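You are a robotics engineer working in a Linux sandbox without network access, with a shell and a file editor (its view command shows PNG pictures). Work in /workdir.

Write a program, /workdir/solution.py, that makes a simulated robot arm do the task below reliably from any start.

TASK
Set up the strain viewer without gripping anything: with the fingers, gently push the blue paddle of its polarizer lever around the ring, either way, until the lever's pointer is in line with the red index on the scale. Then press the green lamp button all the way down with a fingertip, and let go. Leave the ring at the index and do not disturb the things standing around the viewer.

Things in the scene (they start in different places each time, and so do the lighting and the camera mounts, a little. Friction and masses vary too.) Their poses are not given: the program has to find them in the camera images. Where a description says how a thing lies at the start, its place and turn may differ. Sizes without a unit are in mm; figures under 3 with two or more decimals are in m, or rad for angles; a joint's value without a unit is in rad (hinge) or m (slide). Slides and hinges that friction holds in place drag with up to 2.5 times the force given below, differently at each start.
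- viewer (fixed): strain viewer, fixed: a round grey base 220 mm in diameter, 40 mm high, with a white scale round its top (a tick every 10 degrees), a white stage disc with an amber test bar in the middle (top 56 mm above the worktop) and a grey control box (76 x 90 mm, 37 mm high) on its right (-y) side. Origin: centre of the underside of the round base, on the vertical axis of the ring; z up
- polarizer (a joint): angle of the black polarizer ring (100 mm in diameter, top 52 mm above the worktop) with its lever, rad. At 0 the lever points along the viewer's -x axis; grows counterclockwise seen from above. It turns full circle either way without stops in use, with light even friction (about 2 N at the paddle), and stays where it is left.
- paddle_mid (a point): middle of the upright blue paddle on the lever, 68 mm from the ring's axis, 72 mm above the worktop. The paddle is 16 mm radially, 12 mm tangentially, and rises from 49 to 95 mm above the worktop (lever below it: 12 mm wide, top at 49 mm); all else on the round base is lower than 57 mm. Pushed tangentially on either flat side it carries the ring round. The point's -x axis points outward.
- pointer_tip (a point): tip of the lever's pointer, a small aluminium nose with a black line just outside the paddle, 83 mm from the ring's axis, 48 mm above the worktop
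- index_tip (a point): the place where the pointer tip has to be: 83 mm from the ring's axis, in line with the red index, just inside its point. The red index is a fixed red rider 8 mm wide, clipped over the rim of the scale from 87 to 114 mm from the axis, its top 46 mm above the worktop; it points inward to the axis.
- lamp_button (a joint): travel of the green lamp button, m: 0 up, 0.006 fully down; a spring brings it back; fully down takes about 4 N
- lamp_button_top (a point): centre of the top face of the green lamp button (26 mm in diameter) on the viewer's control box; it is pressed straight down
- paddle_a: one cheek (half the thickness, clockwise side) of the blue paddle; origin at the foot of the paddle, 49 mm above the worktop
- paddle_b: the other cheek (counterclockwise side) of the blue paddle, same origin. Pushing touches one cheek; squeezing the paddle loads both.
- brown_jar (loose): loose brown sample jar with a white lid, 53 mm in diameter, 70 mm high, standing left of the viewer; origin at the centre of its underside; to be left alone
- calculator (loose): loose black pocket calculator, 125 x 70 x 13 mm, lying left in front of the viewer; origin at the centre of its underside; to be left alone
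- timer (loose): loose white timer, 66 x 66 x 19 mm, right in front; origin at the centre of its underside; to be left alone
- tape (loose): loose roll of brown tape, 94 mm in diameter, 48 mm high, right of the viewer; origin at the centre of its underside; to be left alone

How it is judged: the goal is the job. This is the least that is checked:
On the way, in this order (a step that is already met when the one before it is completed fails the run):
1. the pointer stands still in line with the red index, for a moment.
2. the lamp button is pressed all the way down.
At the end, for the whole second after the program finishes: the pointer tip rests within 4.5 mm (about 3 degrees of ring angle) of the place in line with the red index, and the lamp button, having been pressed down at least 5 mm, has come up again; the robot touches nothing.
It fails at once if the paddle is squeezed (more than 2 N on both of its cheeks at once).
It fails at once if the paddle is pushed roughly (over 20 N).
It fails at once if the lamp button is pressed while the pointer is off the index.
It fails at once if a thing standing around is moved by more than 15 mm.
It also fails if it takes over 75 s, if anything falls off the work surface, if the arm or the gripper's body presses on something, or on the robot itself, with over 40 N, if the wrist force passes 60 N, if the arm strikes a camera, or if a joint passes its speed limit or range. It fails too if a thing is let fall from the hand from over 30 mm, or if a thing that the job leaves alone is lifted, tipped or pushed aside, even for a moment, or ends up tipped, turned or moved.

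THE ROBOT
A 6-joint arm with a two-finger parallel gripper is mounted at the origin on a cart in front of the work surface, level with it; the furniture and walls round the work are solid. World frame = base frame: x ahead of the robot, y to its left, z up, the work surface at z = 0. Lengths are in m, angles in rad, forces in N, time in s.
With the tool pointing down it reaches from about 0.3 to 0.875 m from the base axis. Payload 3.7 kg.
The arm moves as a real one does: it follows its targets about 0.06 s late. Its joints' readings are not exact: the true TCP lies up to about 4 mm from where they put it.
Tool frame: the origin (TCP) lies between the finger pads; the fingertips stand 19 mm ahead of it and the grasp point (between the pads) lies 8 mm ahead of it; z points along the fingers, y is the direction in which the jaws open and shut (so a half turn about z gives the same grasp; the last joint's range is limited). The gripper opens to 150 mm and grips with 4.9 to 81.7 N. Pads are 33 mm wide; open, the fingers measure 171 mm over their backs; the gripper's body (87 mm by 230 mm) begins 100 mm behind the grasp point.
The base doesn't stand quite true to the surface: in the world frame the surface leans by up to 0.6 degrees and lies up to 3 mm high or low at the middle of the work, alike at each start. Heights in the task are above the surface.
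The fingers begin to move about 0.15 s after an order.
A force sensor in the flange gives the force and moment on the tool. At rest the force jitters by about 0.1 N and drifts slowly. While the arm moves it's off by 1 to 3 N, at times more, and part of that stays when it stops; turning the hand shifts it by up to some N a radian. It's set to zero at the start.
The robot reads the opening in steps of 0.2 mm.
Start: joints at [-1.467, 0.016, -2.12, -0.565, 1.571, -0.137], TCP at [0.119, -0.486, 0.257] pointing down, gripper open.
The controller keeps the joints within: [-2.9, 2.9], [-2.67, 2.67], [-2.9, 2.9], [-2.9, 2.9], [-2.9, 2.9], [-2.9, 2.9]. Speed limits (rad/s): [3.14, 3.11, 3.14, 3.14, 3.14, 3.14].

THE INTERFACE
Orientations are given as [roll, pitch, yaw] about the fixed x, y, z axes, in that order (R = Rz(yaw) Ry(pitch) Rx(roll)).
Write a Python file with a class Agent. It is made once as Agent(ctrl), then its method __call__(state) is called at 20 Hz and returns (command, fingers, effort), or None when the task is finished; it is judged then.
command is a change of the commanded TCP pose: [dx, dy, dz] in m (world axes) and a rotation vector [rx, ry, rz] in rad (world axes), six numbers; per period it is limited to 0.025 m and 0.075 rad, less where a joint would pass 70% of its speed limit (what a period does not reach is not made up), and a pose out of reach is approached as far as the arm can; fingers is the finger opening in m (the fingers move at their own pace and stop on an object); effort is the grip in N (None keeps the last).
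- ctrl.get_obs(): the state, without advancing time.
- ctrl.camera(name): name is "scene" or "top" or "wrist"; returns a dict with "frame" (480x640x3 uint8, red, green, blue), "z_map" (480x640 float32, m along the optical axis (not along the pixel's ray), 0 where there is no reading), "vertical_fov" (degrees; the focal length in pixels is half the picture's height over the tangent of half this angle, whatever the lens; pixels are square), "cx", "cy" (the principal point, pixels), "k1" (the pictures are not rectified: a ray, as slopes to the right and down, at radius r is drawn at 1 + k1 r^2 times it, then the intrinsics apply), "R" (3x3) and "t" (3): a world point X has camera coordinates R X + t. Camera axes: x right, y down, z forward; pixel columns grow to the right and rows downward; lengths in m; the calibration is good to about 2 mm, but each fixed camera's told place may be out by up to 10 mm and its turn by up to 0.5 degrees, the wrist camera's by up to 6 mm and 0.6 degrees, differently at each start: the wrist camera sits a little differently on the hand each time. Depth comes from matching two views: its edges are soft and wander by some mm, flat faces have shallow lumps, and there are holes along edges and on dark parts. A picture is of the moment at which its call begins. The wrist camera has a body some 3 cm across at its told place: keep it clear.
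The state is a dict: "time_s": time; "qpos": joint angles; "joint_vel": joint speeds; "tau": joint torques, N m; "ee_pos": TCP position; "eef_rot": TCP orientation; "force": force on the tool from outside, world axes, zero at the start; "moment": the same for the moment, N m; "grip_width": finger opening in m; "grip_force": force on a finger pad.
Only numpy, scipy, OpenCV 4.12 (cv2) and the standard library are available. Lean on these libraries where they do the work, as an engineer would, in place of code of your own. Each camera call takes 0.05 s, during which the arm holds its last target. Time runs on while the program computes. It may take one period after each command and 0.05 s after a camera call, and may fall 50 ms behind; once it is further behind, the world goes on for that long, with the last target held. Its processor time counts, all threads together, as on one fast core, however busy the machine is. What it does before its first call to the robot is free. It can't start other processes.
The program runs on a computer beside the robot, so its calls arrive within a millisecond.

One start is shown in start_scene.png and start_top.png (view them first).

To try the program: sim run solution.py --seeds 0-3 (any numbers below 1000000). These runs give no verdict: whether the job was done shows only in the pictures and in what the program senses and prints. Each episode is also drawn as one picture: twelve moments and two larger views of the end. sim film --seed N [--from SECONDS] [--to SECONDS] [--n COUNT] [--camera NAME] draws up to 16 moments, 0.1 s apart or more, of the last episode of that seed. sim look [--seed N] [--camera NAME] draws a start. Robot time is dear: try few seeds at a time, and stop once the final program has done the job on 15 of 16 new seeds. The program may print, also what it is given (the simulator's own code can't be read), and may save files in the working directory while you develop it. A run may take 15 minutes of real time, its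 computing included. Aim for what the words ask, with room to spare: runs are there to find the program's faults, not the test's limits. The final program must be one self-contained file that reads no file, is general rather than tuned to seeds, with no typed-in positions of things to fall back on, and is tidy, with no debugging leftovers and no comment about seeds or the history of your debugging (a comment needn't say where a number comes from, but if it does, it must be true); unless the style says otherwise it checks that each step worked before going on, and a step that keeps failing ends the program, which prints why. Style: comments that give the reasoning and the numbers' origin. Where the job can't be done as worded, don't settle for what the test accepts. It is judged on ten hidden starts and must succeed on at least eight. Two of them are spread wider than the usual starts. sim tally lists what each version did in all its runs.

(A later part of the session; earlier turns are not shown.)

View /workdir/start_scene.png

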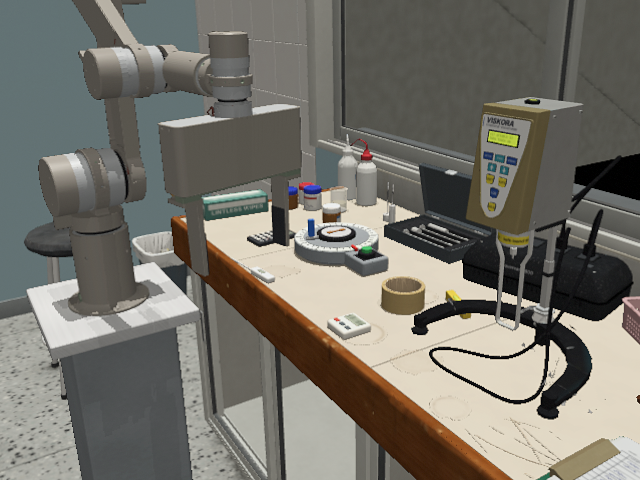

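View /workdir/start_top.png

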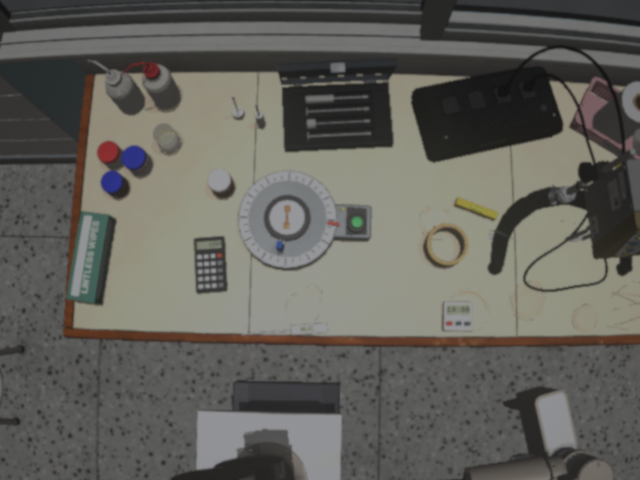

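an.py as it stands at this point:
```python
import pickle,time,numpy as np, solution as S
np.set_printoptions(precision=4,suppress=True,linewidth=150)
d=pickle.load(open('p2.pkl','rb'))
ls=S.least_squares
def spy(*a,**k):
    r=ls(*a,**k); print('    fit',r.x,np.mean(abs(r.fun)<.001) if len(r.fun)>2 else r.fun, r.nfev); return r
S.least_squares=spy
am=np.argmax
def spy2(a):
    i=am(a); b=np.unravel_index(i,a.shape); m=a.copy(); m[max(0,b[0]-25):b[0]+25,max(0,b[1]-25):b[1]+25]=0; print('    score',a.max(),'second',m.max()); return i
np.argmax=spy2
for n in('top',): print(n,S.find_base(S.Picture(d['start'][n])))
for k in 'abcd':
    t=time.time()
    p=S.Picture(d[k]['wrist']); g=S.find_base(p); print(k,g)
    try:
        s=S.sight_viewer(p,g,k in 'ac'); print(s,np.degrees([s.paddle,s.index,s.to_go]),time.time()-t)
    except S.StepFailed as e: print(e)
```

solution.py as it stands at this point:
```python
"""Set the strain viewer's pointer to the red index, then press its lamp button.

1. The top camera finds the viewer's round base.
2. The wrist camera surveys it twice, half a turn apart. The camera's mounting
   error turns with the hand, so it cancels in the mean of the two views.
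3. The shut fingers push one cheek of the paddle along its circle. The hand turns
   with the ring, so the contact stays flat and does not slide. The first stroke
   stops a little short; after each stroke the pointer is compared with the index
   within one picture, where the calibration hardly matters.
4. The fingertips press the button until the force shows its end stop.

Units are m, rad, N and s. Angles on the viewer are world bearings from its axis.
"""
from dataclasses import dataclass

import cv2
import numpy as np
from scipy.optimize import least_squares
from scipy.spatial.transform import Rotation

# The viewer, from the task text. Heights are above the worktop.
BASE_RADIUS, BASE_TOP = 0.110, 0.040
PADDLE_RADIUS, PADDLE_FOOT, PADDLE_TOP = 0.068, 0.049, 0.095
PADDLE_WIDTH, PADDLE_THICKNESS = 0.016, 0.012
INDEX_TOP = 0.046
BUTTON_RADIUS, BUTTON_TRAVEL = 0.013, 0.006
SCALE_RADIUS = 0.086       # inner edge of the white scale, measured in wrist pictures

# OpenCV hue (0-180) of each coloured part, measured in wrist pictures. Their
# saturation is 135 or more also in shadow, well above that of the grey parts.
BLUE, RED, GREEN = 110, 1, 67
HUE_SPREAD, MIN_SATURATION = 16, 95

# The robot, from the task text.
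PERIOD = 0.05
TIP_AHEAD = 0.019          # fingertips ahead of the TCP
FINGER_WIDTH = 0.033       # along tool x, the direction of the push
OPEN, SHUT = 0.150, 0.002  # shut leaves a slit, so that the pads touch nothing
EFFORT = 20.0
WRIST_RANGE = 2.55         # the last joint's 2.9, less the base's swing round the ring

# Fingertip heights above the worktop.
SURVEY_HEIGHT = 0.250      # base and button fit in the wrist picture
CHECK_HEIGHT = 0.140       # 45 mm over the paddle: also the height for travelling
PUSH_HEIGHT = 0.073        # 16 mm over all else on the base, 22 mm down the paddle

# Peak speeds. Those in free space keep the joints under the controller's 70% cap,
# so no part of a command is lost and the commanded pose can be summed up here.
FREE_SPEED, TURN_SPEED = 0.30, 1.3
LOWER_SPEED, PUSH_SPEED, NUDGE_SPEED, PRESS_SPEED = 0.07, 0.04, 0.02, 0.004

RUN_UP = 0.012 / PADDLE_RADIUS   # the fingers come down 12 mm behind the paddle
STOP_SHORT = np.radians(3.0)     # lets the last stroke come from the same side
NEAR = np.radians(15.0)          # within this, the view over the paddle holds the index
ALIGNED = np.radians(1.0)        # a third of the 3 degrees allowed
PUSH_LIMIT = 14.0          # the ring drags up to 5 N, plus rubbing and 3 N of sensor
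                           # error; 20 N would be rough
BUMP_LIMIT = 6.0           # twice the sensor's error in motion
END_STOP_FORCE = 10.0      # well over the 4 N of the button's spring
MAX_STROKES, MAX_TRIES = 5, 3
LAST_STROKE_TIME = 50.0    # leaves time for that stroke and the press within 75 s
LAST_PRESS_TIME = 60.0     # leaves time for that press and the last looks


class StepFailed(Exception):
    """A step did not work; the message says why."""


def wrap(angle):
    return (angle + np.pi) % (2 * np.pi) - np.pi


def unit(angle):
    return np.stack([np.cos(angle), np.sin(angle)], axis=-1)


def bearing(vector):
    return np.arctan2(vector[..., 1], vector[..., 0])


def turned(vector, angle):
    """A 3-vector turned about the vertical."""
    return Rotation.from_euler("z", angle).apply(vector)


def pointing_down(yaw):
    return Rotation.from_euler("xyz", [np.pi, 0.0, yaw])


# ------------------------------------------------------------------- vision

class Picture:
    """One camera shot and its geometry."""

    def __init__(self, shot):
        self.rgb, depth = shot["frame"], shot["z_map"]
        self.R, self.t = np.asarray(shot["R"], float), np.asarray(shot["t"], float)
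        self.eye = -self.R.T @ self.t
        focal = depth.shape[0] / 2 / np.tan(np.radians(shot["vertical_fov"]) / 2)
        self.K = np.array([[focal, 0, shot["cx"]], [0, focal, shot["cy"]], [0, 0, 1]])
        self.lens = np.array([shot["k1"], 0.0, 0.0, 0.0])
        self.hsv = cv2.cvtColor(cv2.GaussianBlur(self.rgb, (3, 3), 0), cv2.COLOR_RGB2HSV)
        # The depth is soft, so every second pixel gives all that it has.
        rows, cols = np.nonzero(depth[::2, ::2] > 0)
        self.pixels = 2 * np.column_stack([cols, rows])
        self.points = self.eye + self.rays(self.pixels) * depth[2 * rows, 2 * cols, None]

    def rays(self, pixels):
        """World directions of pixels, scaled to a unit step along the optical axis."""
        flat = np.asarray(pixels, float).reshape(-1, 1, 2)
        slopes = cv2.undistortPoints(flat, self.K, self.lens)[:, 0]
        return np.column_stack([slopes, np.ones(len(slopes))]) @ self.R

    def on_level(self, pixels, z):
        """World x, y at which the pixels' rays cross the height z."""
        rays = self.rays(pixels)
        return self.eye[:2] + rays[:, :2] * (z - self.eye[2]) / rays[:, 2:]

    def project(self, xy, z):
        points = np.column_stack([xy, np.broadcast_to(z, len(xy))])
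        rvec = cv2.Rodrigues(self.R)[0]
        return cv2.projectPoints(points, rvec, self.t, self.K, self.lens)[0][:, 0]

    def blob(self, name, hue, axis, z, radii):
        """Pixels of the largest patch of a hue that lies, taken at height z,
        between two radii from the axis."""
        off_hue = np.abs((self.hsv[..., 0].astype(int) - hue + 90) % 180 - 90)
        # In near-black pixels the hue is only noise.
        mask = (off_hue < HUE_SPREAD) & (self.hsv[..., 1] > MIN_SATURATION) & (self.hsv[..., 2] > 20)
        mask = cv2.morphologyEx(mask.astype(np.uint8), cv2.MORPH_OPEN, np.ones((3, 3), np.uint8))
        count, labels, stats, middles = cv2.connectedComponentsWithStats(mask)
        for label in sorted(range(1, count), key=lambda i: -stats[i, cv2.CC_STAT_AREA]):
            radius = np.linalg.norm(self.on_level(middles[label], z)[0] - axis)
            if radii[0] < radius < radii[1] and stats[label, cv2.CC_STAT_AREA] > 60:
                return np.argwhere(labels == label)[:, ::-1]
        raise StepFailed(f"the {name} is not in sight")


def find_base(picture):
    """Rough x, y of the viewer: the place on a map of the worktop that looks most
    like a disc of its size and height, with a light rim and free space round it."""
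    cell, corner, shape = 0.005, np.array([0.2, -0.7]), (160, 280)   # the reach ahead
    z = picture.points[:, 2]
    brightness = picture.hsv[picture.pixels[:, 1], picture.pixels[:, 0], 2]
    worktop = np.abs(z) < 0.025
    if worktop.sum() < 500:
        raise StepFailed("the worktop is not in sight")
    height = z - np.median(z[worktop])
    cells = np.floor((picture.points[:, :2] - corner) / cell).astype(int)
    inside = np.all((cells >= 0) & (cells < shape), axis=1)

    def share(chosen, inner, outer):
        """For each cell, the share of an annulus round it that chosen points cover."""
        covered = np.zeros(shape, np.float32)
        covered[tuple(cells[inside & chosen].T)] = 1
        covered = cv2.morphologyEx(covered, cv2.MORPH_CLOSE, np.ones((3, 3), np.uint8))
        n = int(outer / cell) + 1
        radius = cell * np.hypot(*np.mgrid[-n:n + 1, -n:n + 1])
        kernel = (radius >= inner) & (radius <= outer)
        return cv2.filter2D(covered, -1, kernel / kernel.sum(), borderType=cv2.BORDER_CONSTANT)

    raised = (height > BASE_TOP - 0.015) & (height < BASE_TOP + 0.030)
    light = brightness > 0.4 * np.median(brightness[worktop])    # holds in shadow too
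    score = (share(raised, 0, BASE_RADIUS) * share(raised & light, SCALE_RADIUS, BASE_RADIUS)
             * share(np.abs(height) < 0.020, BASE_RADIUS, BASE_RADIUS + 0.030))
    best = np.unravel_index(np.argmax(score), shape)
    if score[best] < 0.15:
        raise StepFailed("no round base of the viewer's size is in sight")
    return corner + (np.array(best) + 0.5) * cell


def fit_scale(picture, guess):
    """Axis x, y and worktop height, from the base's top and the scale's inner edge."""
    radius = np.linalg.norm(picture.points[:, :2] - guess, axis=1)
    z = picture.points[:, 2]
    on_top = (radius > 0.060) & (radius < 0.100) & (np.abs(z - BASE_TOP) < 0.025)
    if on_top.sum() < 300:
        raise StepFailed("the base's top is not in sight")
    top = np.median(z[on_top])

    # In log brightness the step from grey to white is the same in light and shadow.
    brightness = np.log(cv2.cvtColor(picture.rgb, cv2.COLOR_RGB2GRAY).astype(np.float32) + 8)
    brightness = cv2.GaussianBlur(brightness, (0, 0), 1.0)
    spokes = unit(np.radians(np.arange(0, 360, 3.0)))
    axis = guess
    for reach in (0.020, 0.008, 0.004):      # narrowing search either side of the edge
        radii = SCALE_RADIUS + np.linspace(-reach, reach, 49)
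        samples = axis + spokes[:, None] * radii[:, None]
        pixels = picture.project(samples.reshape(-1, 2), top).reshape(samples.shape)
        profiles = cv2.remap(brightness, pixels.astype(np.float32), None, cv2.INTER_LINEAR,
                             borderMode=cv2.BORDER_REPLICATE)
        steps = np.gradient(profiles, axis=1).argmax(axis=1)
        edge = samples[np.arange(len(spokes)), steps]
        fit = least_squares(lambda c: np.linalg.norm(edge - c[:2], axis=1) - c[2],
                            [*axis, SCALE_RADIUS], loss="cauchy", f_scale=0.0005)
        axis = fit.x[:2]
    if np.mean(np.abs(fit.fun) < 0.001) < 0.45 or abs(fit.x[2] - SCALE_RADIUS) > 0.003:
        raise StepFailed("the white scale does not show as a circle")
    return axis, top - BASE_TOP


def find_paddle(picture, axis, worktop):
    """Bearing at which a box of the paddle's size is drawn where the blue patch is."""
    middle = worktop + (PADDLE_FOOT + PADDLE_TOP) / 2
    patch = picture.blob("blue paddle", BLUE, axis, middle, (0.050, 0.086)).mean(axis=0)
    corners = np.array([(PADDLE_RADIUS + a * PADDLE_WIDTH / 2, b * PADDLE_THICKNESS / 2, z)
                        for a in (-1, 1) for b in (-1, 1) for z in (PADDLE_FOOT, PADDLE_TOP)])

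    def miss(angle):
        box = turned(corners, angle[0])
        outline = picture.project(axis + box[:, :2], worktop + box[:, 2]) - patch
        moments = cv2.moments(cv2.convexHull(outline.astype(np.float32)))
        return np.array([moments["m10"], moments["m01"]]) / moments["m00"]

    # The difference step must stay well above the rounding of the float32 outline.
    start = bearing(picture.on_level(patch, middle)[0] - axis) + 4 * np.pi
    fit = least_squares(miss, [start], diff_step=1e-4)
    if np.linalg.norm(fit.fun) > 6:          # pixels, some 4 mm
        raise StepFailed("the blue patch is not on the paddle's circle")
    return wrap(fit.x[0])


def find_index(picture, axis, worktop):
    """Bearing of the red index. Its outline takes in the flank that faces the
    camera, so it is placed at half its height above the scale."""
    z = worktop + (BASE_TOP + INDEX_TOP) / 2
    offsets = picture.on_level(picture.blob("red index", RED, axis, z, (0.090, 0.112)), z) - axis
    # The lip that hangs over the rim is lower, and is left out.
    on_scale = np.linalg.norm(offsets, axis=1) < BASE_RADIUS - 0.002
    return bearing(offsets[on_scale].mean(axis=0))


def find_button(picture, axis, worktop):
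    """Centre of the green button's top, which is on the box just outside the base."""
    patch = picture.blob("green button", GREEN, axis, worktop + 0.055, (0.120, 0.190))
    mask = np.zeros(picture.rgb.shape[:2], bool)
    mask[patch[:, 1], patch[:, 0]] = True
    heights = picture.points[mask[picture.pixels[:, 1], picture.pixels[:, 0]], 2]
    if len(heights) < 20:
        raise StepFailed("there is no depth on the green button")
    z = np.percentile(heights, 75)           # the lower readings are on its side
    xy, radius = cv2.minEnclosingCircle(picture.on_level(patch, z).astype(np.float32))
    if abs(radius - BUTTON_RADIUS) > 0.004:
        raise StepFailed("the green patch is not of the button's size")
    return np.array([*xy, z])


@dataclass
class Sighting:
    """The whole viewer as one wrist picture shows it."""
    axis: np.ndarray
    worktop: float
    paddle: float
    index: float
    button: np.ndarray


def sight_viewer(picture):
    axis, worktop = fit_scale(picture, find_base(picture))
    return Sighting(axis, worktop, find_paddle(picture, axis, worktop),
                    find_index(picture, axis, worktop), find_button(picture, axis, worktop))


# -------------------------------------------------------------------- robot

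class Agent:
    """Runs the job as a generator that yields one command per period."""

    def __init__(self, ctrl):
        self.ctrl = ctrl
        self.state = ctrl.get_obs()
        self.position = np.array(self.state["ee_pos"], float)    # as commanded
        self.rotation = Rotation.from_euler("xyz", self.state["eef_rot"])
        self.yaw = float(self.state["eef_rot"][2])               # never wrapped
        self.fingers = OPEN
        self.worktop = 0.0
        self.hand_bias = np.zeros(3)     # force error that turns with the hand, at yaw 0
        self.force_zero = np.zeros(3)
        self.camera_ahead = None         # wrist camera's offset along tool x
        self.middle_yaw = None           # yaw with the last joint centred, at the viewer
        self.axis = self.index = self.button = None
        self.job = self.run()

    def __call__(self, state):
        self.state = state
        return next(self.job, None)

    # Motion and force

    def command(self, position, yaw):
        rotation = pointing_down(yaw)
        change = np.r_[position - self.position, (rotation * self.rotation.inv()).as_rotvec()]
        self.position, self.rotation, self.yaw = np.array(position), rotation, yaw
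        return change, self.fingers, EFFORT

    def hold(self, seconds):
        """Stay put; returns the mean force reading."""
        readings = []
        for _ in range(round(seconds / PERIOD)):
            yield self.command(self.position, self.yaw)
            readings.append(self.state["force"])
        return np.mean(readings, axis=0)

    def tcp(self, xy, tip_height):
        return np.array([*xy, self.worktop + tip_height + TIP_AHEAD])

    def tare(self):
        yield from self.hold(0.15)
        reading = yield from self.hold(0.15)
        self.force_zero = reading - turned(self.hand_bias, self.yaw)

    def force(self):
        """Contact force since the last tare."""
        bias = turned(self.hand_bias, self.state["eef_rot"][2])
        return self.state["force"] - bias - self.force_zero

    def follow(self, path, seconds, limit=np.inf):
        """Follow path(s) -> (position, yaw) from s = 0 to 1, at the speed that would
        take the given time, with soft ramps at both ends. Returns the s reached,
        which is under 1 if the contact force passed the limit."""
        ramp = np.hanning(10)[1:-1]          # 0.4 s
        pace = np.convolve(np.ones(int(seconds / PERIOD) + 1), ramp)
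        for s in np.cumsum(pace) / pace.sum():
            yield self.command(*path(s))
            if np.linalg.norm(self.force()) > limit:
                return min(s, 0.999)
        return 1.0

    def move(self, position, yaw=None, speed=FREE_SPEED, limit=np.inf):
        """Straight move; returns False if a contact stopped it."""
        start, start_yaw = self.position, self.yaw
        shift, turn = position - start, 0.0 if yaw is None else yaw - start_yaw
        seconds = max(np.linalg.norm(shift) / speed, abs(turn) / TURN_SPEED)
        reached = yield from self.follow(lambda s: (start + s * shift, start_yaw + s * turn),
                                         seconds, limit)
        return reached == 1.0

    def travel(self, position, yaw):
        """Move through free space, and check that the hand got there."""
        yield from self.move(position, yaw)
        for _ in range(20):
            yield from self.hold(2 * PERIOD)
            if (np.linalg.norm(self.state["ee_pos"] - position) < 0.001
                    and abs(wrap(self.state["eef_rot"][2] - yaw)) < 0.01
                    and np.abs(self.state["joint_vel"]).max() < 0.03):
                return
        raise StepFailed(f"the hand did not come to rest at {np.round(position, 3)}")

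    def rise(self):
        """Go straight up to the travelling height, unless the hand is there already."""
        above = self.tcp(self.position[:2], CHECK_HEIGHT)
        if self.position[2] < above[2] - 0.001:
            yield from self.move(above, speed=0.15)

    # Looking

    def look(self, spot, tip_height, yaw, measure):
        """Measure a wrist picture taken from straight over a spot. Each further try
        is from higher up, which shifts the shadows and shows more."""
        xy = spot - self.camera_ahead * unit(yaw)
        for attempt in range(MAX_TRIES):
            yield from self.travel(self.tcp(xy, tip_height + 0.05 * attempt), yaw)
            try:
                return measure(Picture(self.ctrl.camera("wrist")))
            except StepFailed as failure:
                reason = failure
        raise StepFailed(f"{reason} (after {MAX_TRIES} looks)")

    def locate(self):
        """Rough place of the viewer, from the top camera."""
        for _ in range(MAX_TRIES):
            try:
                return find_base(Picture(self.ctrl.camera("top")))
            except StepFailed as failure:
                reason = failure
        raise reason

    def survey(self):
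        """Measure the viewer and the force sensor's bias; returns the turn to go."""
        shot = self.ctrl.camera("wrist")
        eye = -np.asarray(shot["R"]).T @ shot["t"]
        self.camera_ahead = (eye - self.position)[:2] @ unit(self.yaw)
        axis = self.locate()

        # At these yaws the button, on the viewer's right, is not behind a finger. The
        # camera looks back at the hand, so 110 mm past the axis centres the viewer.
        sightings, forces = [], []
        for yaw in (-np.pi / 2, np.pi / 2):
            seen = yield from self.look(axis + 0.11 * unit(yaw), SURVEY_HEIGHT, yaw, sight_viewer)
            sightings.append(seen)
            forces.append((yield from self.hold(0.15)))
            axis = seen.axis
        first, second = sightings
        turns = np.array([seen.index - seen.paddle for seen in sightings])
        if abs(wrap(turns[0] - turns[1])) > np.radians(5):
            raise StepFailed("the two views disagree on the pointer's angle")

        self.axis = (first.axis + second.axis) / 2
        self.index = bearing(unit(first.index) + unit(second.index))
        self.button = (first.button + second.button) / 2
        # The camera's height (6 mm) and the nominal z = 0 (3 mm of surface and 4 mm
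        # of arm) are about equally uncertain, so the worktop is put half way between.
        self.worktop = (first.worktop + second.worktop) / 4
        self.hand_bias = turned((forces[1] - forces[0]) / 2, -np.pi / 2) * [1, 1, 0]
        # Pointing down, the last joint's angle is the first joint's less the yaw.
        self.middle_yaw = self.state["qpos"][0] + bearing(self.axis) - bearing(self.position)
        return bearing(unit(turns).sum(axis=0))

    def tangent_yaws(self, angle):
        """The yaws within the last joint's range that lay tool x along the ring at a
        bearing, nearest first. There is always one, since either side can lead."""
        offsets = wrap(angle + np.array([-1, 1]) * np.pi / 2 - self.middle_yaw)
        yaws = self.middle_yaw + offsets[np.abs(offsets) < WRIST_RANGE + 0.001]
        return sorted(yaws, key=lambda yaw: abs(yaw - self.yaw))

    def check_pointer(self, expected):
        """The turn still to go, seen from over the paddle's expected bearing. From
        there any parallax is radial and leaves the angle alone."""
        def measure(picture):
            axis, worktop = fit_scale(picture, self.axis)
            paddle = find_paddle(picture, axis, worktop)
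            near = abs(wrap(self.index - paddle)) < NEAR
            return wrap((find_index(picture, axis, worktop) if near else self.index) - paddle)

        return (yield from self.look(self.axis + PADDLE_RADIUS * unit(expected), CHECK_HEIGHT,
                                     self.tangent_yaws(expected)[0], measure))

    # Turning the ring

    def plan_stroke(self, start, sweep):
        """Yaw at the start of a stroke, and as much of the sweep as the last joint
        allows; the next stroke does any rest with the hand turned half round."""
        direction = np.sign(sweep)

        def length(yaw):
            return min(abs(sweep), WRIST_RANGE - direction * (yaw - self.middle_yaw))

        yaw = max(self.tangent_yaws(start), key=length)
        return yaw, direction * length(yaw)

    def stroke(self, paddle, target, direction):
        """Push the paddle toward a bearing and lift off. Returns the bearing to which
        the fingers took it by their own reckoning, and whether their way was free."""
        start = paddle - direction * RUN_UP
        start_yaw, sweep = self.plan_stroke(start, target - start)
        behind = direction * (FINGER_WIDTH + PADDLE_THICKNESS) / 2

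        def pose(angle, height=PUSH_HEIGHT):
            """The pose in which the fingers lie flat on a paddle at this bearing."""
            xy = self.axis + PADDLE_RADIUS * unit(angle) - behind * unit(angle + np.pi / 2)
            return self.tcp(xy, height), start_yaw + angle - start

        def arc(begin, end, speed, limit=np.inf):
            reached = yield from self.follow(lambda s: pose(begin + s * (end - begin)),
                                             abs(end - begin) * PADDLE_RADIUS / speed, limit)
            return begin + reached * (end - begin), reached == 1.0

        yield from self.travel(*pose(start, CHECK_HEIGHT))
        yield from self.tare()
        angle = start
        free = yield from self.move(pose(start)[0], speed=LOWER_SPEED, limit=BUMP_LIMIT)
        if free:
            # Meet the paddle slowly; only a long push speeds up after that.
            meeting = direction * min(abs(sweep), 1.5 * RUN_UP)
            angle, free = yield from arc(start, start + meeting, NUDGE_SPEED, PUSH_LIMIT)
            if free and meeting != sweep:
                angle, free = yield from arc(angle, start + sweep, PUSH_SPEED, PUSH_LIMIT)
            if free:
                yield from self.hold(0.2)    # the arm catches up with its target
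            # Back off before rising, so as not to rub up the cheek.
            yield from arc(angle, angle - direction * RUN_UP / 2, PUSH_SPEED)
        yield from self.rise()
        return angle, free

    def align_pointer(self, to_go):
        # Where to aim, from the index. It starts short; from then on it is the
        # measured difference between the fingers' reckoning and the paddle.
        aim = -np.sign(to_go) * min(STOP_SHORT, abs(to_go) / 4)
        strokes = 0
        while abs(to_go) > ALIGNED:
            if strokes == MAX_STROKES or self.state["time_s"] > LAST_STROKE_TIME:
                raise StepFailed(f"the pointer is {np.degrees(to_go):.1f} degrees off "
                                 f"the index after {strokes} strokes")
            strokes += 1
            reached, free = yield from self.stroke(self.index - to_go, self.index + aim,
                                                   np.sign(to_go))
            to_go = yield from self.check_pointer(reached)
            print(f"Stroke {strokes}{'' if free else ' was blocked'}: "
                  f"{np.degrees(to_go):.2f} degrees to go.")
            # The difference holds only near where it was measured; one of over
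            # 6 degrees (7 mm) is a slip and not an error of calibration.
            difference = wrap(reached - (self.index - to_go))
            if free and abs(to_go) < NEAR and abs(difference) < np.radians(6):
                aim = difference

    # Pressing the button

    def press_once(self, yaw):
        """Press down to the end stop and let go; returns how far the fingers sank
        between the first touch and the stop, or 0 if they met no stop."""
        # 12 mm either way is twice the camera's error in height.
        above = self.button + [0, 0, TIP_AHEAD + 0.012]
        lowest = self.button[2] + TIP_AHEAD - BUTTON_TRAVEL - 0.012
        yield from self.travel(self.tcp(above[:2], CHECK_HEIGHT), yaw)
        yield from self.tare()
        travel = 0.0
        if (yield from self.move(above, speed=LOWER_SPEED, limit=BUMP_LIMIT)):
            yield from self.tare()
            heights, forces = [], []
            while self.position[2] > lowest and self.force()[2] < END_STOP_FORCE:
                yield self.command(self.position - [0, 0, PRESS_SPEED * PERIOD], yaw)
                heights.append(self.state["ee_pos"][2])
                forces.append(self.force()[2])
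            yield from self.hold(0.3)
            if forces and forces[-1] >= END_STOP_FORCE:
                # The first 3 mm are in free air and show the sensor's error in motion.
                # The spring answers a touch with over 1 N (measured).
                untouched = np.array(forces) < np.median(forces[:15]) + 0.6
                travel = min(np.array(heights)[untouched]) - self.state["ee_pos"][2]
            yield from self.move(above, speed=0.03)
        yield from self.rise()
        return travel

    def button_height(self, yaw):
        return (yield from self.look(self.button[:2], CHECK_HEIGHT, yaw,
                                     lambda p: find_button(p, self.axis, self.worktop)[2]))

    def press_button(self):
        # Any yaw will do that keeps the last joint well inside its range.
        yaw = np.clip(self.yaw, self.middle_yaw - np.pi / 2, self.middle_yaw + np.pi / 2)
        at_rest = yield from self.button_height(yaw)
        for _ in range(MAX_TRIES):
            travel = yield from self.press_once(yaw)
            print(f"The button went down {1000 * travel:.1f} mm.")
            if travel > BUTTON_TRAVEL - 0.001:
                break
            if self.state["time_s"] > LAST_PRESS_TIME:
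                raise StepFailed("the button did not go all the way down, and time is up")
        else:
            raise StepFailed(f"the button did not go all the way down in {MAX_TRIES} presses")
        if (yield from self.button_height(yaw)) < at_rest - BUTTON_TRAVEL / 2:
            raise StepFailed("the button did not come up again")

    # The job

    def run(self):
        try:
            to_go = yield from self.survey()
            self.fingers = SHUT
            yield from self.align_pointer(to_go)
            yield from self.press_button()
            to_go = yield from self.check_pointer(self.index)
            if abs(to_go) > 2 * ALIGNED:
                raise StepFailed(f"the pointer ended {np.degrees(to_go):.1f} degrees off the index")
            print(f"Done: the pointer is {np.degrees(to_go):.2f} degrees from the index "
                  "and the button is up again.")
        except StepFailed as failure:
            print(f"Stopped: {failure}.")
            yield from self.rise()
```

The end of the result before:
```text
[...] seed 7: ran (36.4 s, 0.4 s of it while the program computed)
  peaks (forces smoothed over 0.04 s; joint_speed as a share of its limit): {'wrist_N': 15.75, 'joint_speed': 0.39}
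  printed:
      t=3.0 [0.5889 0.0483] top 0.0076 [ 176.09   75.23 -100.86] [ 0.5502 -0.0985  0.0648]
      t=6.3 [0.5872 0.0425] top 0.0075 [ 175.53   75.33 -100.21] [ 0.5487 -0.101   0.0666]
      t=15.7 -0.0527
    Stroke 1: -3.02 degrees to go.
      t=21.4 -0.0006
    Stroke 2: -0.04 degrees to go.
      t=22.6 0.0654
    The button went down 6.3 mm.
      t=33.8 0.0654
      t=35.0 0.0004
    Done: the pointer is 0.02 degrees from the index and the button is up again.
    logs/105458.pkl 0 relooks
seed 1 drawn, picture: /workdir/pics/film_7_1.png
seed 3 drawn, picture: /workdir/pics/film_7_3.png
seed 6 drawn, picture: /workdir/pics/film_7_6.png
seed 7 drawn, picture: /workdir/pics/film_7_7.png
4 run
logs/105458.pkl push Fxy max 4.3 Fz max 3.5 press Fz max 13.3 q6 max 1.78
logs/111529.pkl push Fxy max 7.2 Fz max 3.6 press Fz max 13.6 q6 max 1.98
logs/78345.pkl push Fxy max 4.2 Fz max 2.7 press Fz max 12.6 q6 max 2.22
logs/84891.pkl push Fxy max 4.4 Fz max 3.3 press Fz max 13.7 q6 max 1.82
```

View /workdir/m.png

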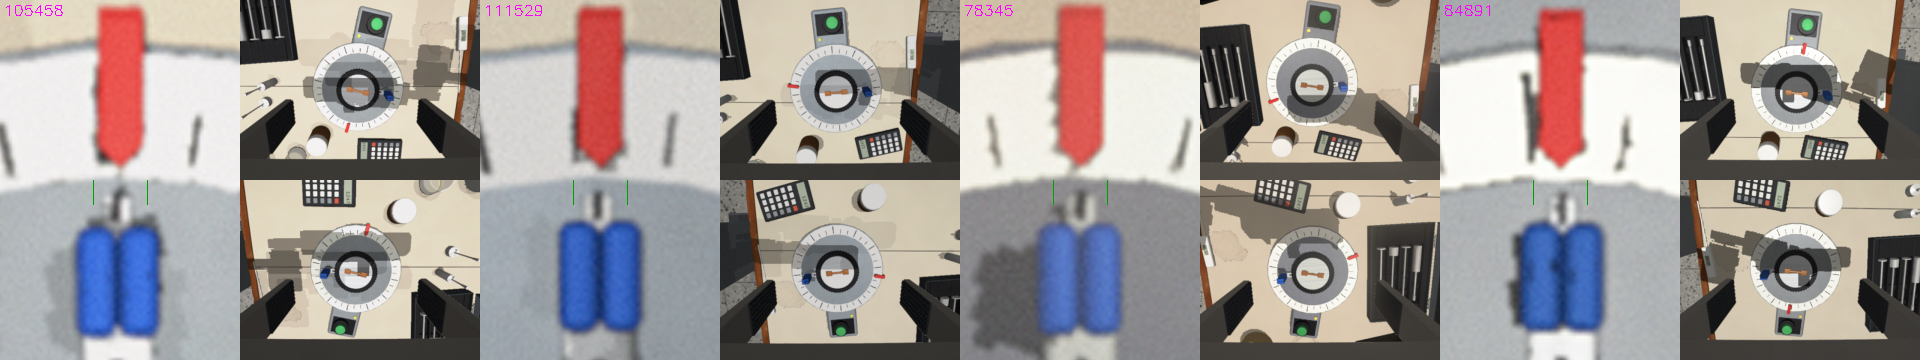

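```bash
cd /workdir; cat > an.py <<'E'
import pickle,glob,numpy as np, solution as S
np.set_printoptions(precision=3,suppress=True,linewidth=170)
ob=S.Picture.blob; stats={}
def blob(s,name,*a):
    r=ob(s,name,*a)
    if rec: h=s.hsv[r[:,1],r[:,0]]; stats.setdefault(name,[]).append(np.r_[np.median((h[:,0].astype(int)+20)%180-20),np.percentile(h[:,1],[15,50]),np.median(h[:,2])])
    return r
S.Picture.blob=blob
rng=np.random.default_rng(0)
for f in sorted(glob.glob('logs/*.pkl')):
    d=pickle.load(open(f,'rb')); L=d['log']; a,b=d['seen'][:2]; ax=(a['axis']+b['axis'])/2
    r=np.linalg.norm(L[:,1:3]-ax,axis=1); bz=(a['button'][2]+b['button'][2])/2; top=(a['worktop']+b['worktop'])/2
    touch=L[r>.12,3].min()+.0063-.019; true=touch-(bz-top)
    tp=S.find_base(S.Picture(d['shots'][1][2]))
    print(f,'cam-touch %.1f mm; push tip height %.1f mm; rough err %.0f mm'%(1e3*(bz-touch),1e3*(L[r<.1,3].min()-.019-true),1e3*np.linalg.norm(tp-ax)))
    w=[x[2] for x in d['shots'] if x[0]=='wrist'][1:]
    base=None
    for k,(g,add) in enumerate([((1,1,1),0),((.4,.4,.4),0),((1.5,1.5,1.5),0),((1.15,1,.8),0),((.85,1,1.2),0),((1,1,1),40)]):
        rec=k==0
        def P(sh): return S.Picture(dict(sh,frame=np.uint8(np.clip(sh['frame']*np.array(g)+add+(rng.normal(0,2,(480,640,3)) if k else 0),0,255))))
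        out=[]
        def tr(fn):
            try: out.append(fn())
            except S.StepFailed as e: out.append(np.nan); print('    ',k,len(out),e)
        tr(lambda:1e3*np.linalg.norm(S.find_base(P(d['shots'][1][2]))-tp))
        for sh in w[:2]:
            def fn():
                s=S.sight_viewer(P(sh)); return np.degrees(S.wrap(s.index-s.paddle))
            tr(fn)
        def fn():
            p=P(w[-1]); A,z=S.fit_scale(p,ax); return np.degrees(S.wrap(S.find_index(p,A,z)-S.find_paddle(p,A,z)))
        tr(fn); tr(lambda:1e3*S.find_button(P(w[-2]),ax,top/2)[2])
        if k==0: base=np.array(out)
        elif np.nanmax(abs(np.array(out)-base)[1:])>.4: print('  ',k,np.array(out)-base)
for n,v in stats.items(): print(n,'H,S15,S50,V min',np.min(v,0),'max',np.max(v,0))
E
python3 an.py
```

```text
logs/105458.pkl cam-touch 2.8 mm; push tip height 71.0 mm; rough err 5 mm
   2 [ 0.     0.201 -0.58   0.231 -0.001]
   5 [ 0.     0.18  -0.493  0.048  0.02 ]
logs/111529.pkl cam-touch 5.2 mm; push tip height 72.2 mm; rough err 3 mm
logs/78345.pkl cam-touch 1.1 mm; push tip height 70.3 mm; rough err 16 mm
   2 [ 0.    -0.741 -0.139 -0.028  0.007]
     3 2 the green button is not in sight
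     3 4 the blue paddle is not in sight
   4 [ 0.    -1.377  0.16  -0.091 -0.039]
     5 2 the green button is not in sight
   5 [ 0.       nan -0.355 -2.355  0.107]
logs/84891.pkl cam-touch 5.1 mm; push tip height 72.3 mm; rough err 4 mm
   2 [ 0.     0.523 -0.382 -0.037 -0.086]
blue paddle H,S15,S50,V min [110. 101. 138.  72.] max [112. 166. 192. 197.]
red index H,S15,S50,V min [  1.  123.5 155.  200. ] max [  2.  145.  187.5 237. ]
green button H,S15,S50,V min [ 63. 111. 113. 152.] max [ 67. 139. 145. 213.]
```

```bash
cd /workdir; cat > an2.py <<'E'
import pickle,glob,numpy as np, solution as S,cv2
rows=[]
for f in sorted(glob.glob('logs/*.pkl')):
    d=pickle.load(open(f,'rb')); a=d['seen'][0]
    w=[x[2] for x in d['shots'] if x[0]=='wrist'][1:]
    row=[]
    for sh in (w[0],w[1],w[-2],w[-1]):
        p=S.Picture(sh); r=np.linalg.norm(p.points[:,:2]-a['axis'],axis=1); z=p.points[:,2]-a['worktop']
        h=p.hsv[p.pixels[:,1],p.pixels[:,0]].astype(int)
        grey=(r>.06)&(r<.08)&(abs(z-.04)<.003); tab=(r<.2)&(abs(z)<.004)
        print(f,'grey H',np.median(h[grey,0]),'S',np.percentile(h[grey,1],[50,95]),'table H',np.percentile(h[tab,0],[5,95]),'S',np.percentile(h[tab,1],[50,95]))
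        row.append(cv2.resize(np.hstack([sh['frame'][...,::-1]]),(480,360)))
    rows.append(np.hstack(row))
    if '78345' in f: rows.append(np.hstack([cv2.resize(cv2.applyColorMap(S.Picture(sh).hsv[...,1],cv2.COLORMAP_TURBO),(480,360)) for sh in (w[0],w[1],w[-2],w[-1])]))
cv2.imwrite('m.png',np.vstack(rows[1:4]))
E
python3 an2.py
```

View /workdir/m.png

```text
logs/105458.pkl grey H 101.0 S [12. 14.] table H [17. 22.] S [34. 42.]
logs/105458.pkl grey H 101.0 S [12. 15.] table H [17. 23.] S [37. 43.]
logs/105458.pkl grey H 101.0 S [12. 14.] table H [17. 22.] S [37. 43.]
logs/105458.pkl grey H 101.0 S [12. 15.] table H [17. 22.] S [37. 43.]
logs/111529.pkl grey H 103.0 S [20. 22.] table H [19. 22.] S [37. 40.]
logs/111529.pkl grey H 103.0 S [20. 22.] table H [19. 22.] S [38. 41.]
numpy/_core/fromnumeric.py:3860: RuntimeWarning: Mean of empty slice.
  return _methods._mean(a, axis=axis, dtype=dtype,
numpy/_core/_methods.py:144: RuntimeWarning: invalid value encountered in scalar divide
  ret = ret.dtype.type(ret / rcount)
Traceback (most recent call last):
  File "/workdir/an2.py", line 11, in <module>
    print(f,'grey H',np.median(h[grey,0]),'S',np.percentile(h[grey,1],[50,95]),'table H',np.percentile(h[tab,0],[5,95]),'S',np.percentile(h[tab,1],[50,95]))
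                                              ~~~~~~~~~~~~~^^^^^^^^^^^^^^^^^^^
IndexError: index 0 is out of bounds for axis 0 with size 0
```

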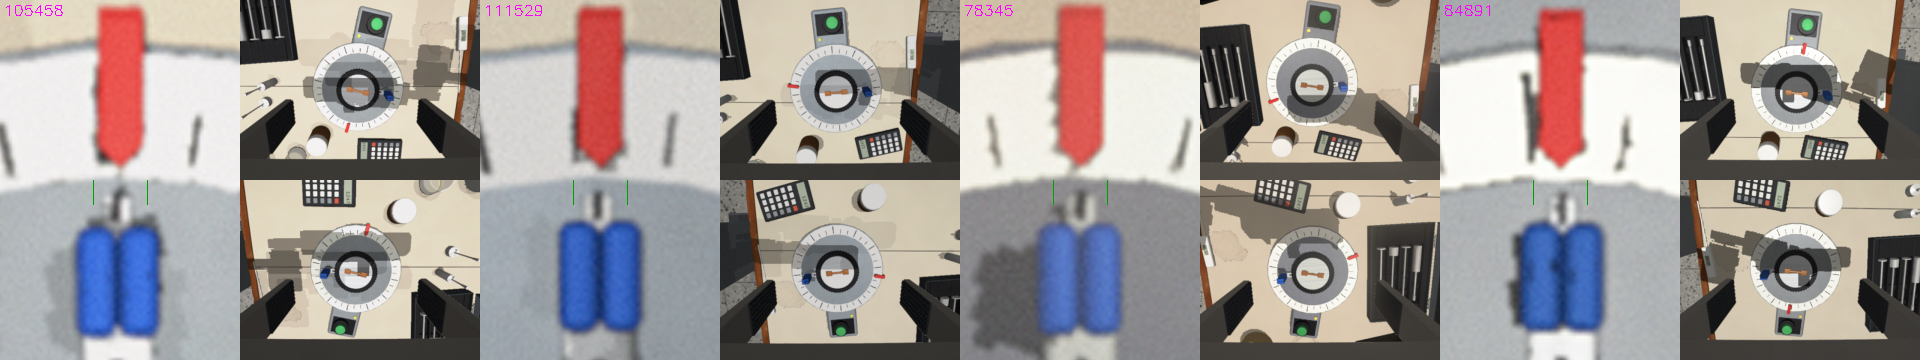

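```bash
cd /workdir; sed -i 's/        print(f,/        if grey.any(): print(f,/' an2.py; python3 an2.py
```

View /workdir/m.png

```text
logs/105458.pkl grey H 101.0 S [12. 14.] table H [17. 22.] S [34. 42.]
logs/105458.pkl grey H 101.0 S [12. 15.] table H [17. 23.] S [37. 43.]
logs/105458.pkl grey H 101.0 S [12. 14.] table H [17. 22.] S [37. 43.]
logs/105458.pkl grey H 101.0 S [12. 15.] table H [17. 22.] S [37. 43.]
logs/111529.pkl grey H 103.0 S [20. 22.] table H [19. 22.] S [37. 40.]
logs/111529.pkl grey H 103.0 S [20. 22.] table H [19. 22.] S [38. 41.]
logs/111529.pkl grey H 103.0 S [21. 23.] table H [19. 22.] S [38. 41.]
logs/78345.pkl grey H 120.0 S [5. 9.] table H [17. 19.] S [48. 51.]
logs/78345.pkl grey H 120.0 S [ 6. 19.] table H [16. 19.] S [49. 51.]
logs/78345.pkl grey H 120.0 S [ 9. 12.] table H [16. 18.] S [50. 52.]
logs/78345.pkl grey H 120.0 S [6. 9.] table H [16. 18.] S [50. 52.]
logs/84891.pkl grey H 98.0 S [6. 9.] table H [19. 23.] S [39. 43.]
logs/84891.pkl grey H 98.0 S [7. 9.] table H [18. 21.] S [42. 44.]
logs/84891.pkl grey H 98.0 S [7. 9.] table H [18. 21.] S [41. 45.]
logs/84891.pkl grey H 100.0 S [7. 9.] table H [18. 21.] S [42. 45.]
```

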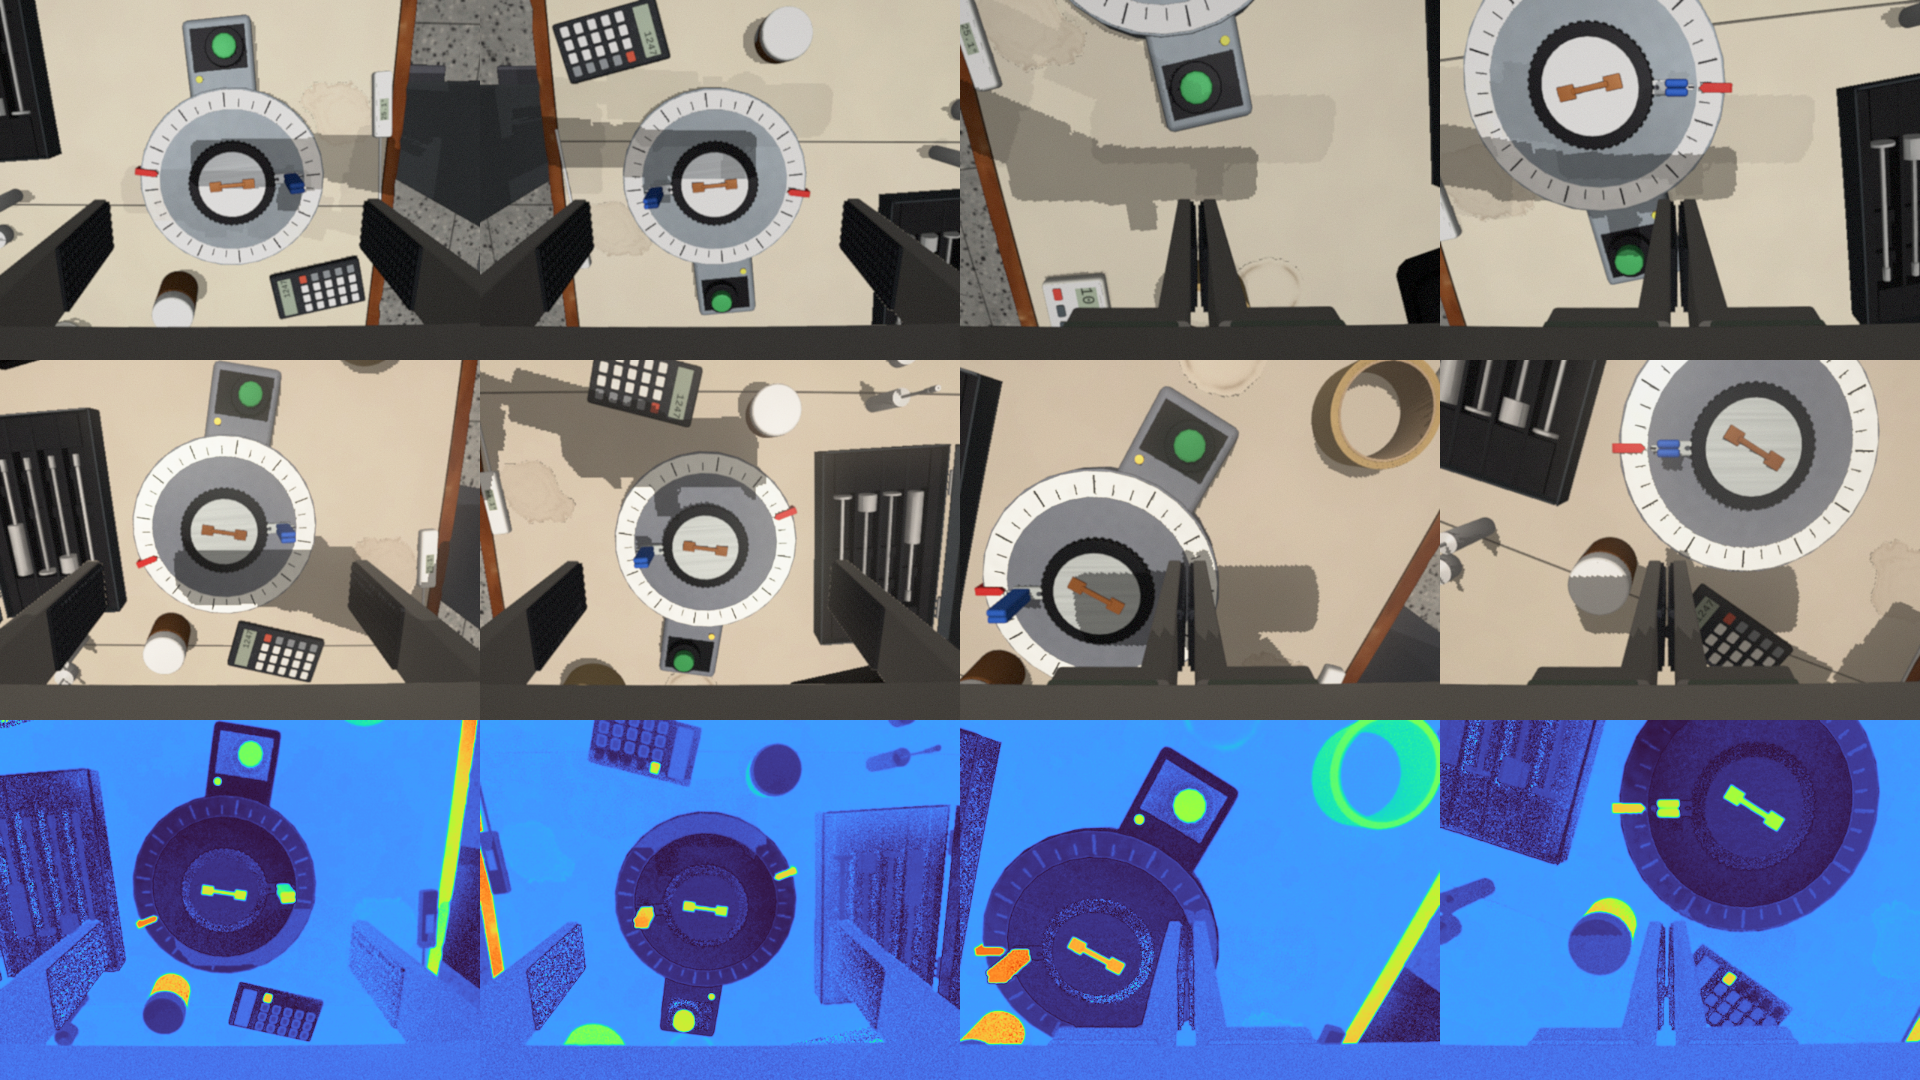

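```bash
cd /workdir; python3 - <<'E'
s=open('solution.py').read()
def rep(a,b):
    global s
    assert s.count(a)==1,a
    s=s.replace(a,b)
def cut(a,b,new):
    global s
    i=s.index(a); j=s.index(b,i); s=s[:i]+new+s[j:]
cut("# OpenCV hue","# The robot, from",'''# OpenCV hue (0-180) of each coloured part and the spread allowed, from wrist
# pictures. Red's is narrow because the beige worktop's hue begins at 16.
BLUE, RED, GREEN = (110, 16), (1, 10), (66, 16)
MIN_SATURATION = 65        # between the grey parts' 25 and the colours' 100 in glare

''')
cut("    def blob(","def find_base",'''    def blob(self, name, colour, axis, z, radii):
        """Pixels of the largest patch of a colour that lies, taken at height z,
        between two radii from the axis."""
        hue, saturation, value = np.moveaxis(self.hsv.astype(int), 2, 0)
        # In near-black pixels the hue is only noise, so a chroma of 12 is asked too.
        mask = ((np.abs((hue - colour[0] + 90) % 180 - 90) < colour[1])
                & (saturation > MIN_SATURATION) & (saturation * value > 12 * 255))
        if mask.any():
            radius = np.linalg.norm(self.on_level(np.argwhere(mask)[:, ::-1], z) - axis, axis=1)
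            mask[mask.nonzero()] = (radius > radii[0]) & (radius < radii[1])
        # Opening drops specks; closing bridges the groove between the paddle's cheeks.
        mask = cv2.morphologyEx(mask.astype(np.uint8), cv2.MORPH_OPEN, np.ones((3, 3), np.uint8))
        mask = cv2.morphologyEx(mask, cv2.MORPH_CLOSE, np.ones((5, 5), np.uint8))
        labels = cv2.connectedComponents(mask)[1]
        areas = np.bincount(labels.ravel(), minlength=2)[1:]
        if areas.max() < 50:
            raise StepFailed(f"the {name} is not in sight")
        return np.argwhere(labels == 1 + areas.argmax())[:, ::-1]


''')
cut("def find_paddle","def find_button",'''def find_paddle(picture, axis, worktop):
    """Bearing at which a box of the paddle's size is drawn where the blue patch is."""
    middle = worktop + (PADDLE_FOOT + PADDLE_TOP) / 2
    patch = picture.blob("blue paddle", BLUE, axis, middle, (0.035, 0.100))
    centre = patch.mean(axis=0)
    corners = np.array([(PADDLE_RADIUS + a * PADDLE_WIDTH / 2, b * PADDLE_THICKNESS / 2, z)
                        for a in (-1, 1) for b in (-1, 1) for z in (PADDLE_FOOT, PADDLE_TOP)])

    def outline(angle):
        """Moments of the box's outline about the patch's centre."""
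        box = turned(corners, angle)
        pixels = picture.project(axis + box[:, :2], worktop + box[:, 2]) - centre
        return cv2.moments(cv2.convexHull(pixels.astype(np.float32)))

    def miss(angle):
        moments = outline(angle)
        return np.hypot(moments["m10"], moments["m01"]) / moments["m00"]

    start = bearing(picture.on_level(centre, middle)[0] - axis)
    fit = minimize_scalar(miss, bounds=(start - 0.15, start + 0.15), method="bounded")
    # 5 pixels are some 3 mm. A paddle half hidden would give a false angle.
    if fit.fun > 5 or not 0.7 < len(patch) / outline(fit.x)["m00"] < 1.5:
        raise StepFailed("the blue patch does not fit the paddle")
    return wrap(fit.x)


def find_index(picture, axis, worktop):
    """Bearing of the red index. Its outline takes in the flank that faces the
    camera, so it is placed at half its height above the scale. The lip that hangs
    over the rim is lower, and is left out."""
    z = worktop + (BASE_TOP + INDEX_TOP) / 2
    patch = picture.blob("red index", RED, axis, z, (0.080, BASE_RADIUS - 0.002))
    return bearing(picture.on_level(patch, z).mean(axis=0) - axis)


''')
rep('''    patch = picture.blob("green button", GREEN, axis, worktop + 0.055, (0.120, 0.190))
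''','''    # Measured: it is 150 mm from the axis and 58 mm high.
    patch = picture.blob("green button", GREEN, axis, worktop + 0.058, (BASE_RADIUS, 0.200))
''')
rep("import least_squares","import least_squares, minimize_scalar")
open('solution.py','w').write(s)
s=open('an.py').read()
s+='''
print('area ratio',np.percentile(R,[0,50,100]),'miss',max(M))
'''
s=s.replace("rng=np","""R=[];M=[]
ms=S.minimize_scalar
def spy(f,**k):
    import sys
    r=ms(f,**k); l=sys._getframe(1).f_locals; R.append(len(l['patch'])/l['outline'](r.x)['m00']); M.append(r.fun); return r
S.minimize_scalar=spy
rng=np""").replace("base=np.array(out)","base=np.array(out); print('   base',base)")
open('an.py','w').write(s)
E
python3 an.py
```

```text
logs/105458.pkl cam-touch 2.8 mm; push tip height 71.0 mm; rough err 5 mm
   base [   0.    -100.987 -100.445    0.031   65.368]
   2 [ 0.     0.296 -0.532  0.131  0.   ]
     4 2 the blue patch does not fit the paddle
     4 3 the blue patch does not fit the paddle
     4 4 the blue patch does not fit the paddle
logs/111529.pkl cam-touch 5.2 mm; push tip height 72.2 mm; rough err 3 mm
   base [  0.    165.996 166.321  -0.309  68.619]
     4 2 the blue patch does not fit the paddle
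     4 3 the blue patch does not fit the paddle
     4 4 the blue patch does not fit the paddle
logs/78345.pkl cam-touch 1.1 mm; push tip height 70.3 mm; rough err 16 mm
   base [   0.    -161.085 -161.219    0.304   64.243]
   2 [ 0.    -0.555 -0.207  0.098  0.   ]
     3 2 the blue patch does not fit the paddle
     4 2 the blue patch does not fit the paddle
     4 3 the blue patch does not fit the paddle
     4 4 the blue patch does not fit the paddle
logs/84891.pkl cam-touch 5.1 mm; push tip height 72.3 mm; rough err 4 mm
   base [ 0.    79.736 80.59   0.042 67.829]
   2 [ 0.     0.628 -0.39  -0.029  0.   ]
     3 3 the blue patch does not fit the paddle
     4 2 the blue patch does not fit the paddle
     4 3 the blue patch does not fit the paddle
     4 4 the blue patch does not fit the paddle
blue paddle H,S15,S50,V min [110.  93. 120.  73.] max [112. 138. 191. 195.]
red index H,S15,S50,V min [  1.   102.75 153.   185.5 ] max [  2.  129.  184.5 238. ]
green button H,S15,S50,V min [ 63.  97. 113. 150.] max [ 67. 135. 145. 212.]
area ratio [ 0.36   0.83  75.248] miss 108.52140189546242
```

```bash
cd /workdir; python3 - <<'E'
s=open('solution.py').read()
def rep(a,b):
    global s
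    assert s.count(a)==1,a
    s=s.replace(a,b)
rep('''        self.hsv = cv2.cvtColor(cv2.GaussianBlur(self.rgb, (3, 3), 0), cv2.COLOR_RGB2HSV)
''','''        self.smooth = cv2.GaussianBlur(self.rgb, (3, 3), 0).astype(np.float32)
''')
rep('''    def blob(self, name, colour, axis, z, radii):
        """Pixels of the largest patch of a colour that lies, taken at height z,
        between two radii from the axis."""
        hue, saturation, value = np.moveaxis(self.hsv.astype(int), 2, 0)
''','''    def white_balance(self, axis):
        """Take out the light's tint by making the grey top of the base neutral."""
        radius = np.linalg.norm(self.points[:, :2] - axis, axis=1)
        cols, rows = self.pixels[(radius > 0.055) & (radius < SCALE_RADIUS)].T
        grey = np.median(self.smooth[rows, cols], axis=0)
        self.smooth *= grey.min() / grey

    def blob(self, name, colour, axis, z, radii):
        """Pixels of the largest patch of a colour that lies, taken at height z,
        between two radii from the axis."""
        hsv = cv2.cvtColor(self.smooth.astype(np.uint8), cv2.COLOR_RGB2HSV)
        hue, saturation, value = np.moveaxis(hsv.astype(int), 2, 0)
''')
rep("picture.hsv[picture.pixels[:, 1], picture.pixels[:, 0], 2]","picture.smooth[picture.pixels[:, 1], picture.pixels[:, 0]].max(axis=1)")
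rep("find_base(picture))\n    return","find_base(picture))\n    picture.white_balance(axis)\n    return")
rep("self.axis)\n            paddle = find","self.axis)\n            picture.white_balance(axis)\n            paddle = find")
rep("MIN_SATURATION = 65        # between the grey parts' 25 and the colours' 100 in glare","MIN_SATURATION = 55        # between the grey parts' 25 and the colours' 90 in glare")
open('solution.py','w').write(s)
s=open('an.py').read()
s=s.replace("h=s.hsv[","h=S.cv2.cvtColor(s.smooth.astype(np.uint8),S.cv2.COLOR_RGB2HSV)[").replace("A,z=S.fit_scale(p,ax);","A,z=S.fit_scale(p,ax); p.white_balance(A);")
s+="print(np.array(R).reshape(-1,18)[:,:3], np.array(M).reshape(-1,18)[:,:3])\n"
open('an.py','w').write(s)
E
python3 an.py
```

```text
logs/105458.pkl cam-touch 2.8 mm; push tip height 71.0 mm; rough err 5 mm
   base [   0.    -101.083 -100.244   -0.008   65.36 ]
   2 [ 0.     0.285 -0.565  0.243 -0.004]
logs/111529.pkl cam-touch 5.2 mm; push tip height 72.2 mm; rough err 3 mm
   base [  0.    165.967 166.343  -0.458  68.618]
   1 [ 0.     0.31  -0.435 -0.007  0.022]
logs/78345.pkl cam-touch 1.1 mm; push tip height 70.3 mm; rough err 16 mm
   base [   0.    -161.15  -161.243    0.391   64.227]
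   2 [ 0.    -0.522 -0.225  0.014 -0.007]
logs/84891.pkl cam-touch 5.1 mm; push tip height 72.3 mm; rough err 4 mm
   base [ 0.    79.684 80.605  0.065 67.819]
   1 [ 0.     0.046 -0.656 -0.031  0.016]
   2 [ 0.     0.599 -0.44  -0.029 -0.001]
blue paddle H,S15,S50,V min [108.  92. 124.  74.] max [112. 134. 196. 183.]
red index H,S15,S50,V min [  0.  92. 141. 168.] max [  3. 154. 192. 234.]
green button H,S15,S50,V min [ 64.  102.1 120.  137. ] max [ 71.  136.8 149.  210. ]
area ratio [0.807 0.908 0.967] miss 1.1255275873259976
[[0.942 0.904 0.949]
 [0.904 0.916 0.863]
 [0.91  0.93  0.938]
 [0.952 0.905 0.915]] [[0.491 0.306 0.223]
 [0.073 0.229 0.309]
 [0.368 0.177 0.067]
 [0.786 1.037 0.533]]
```

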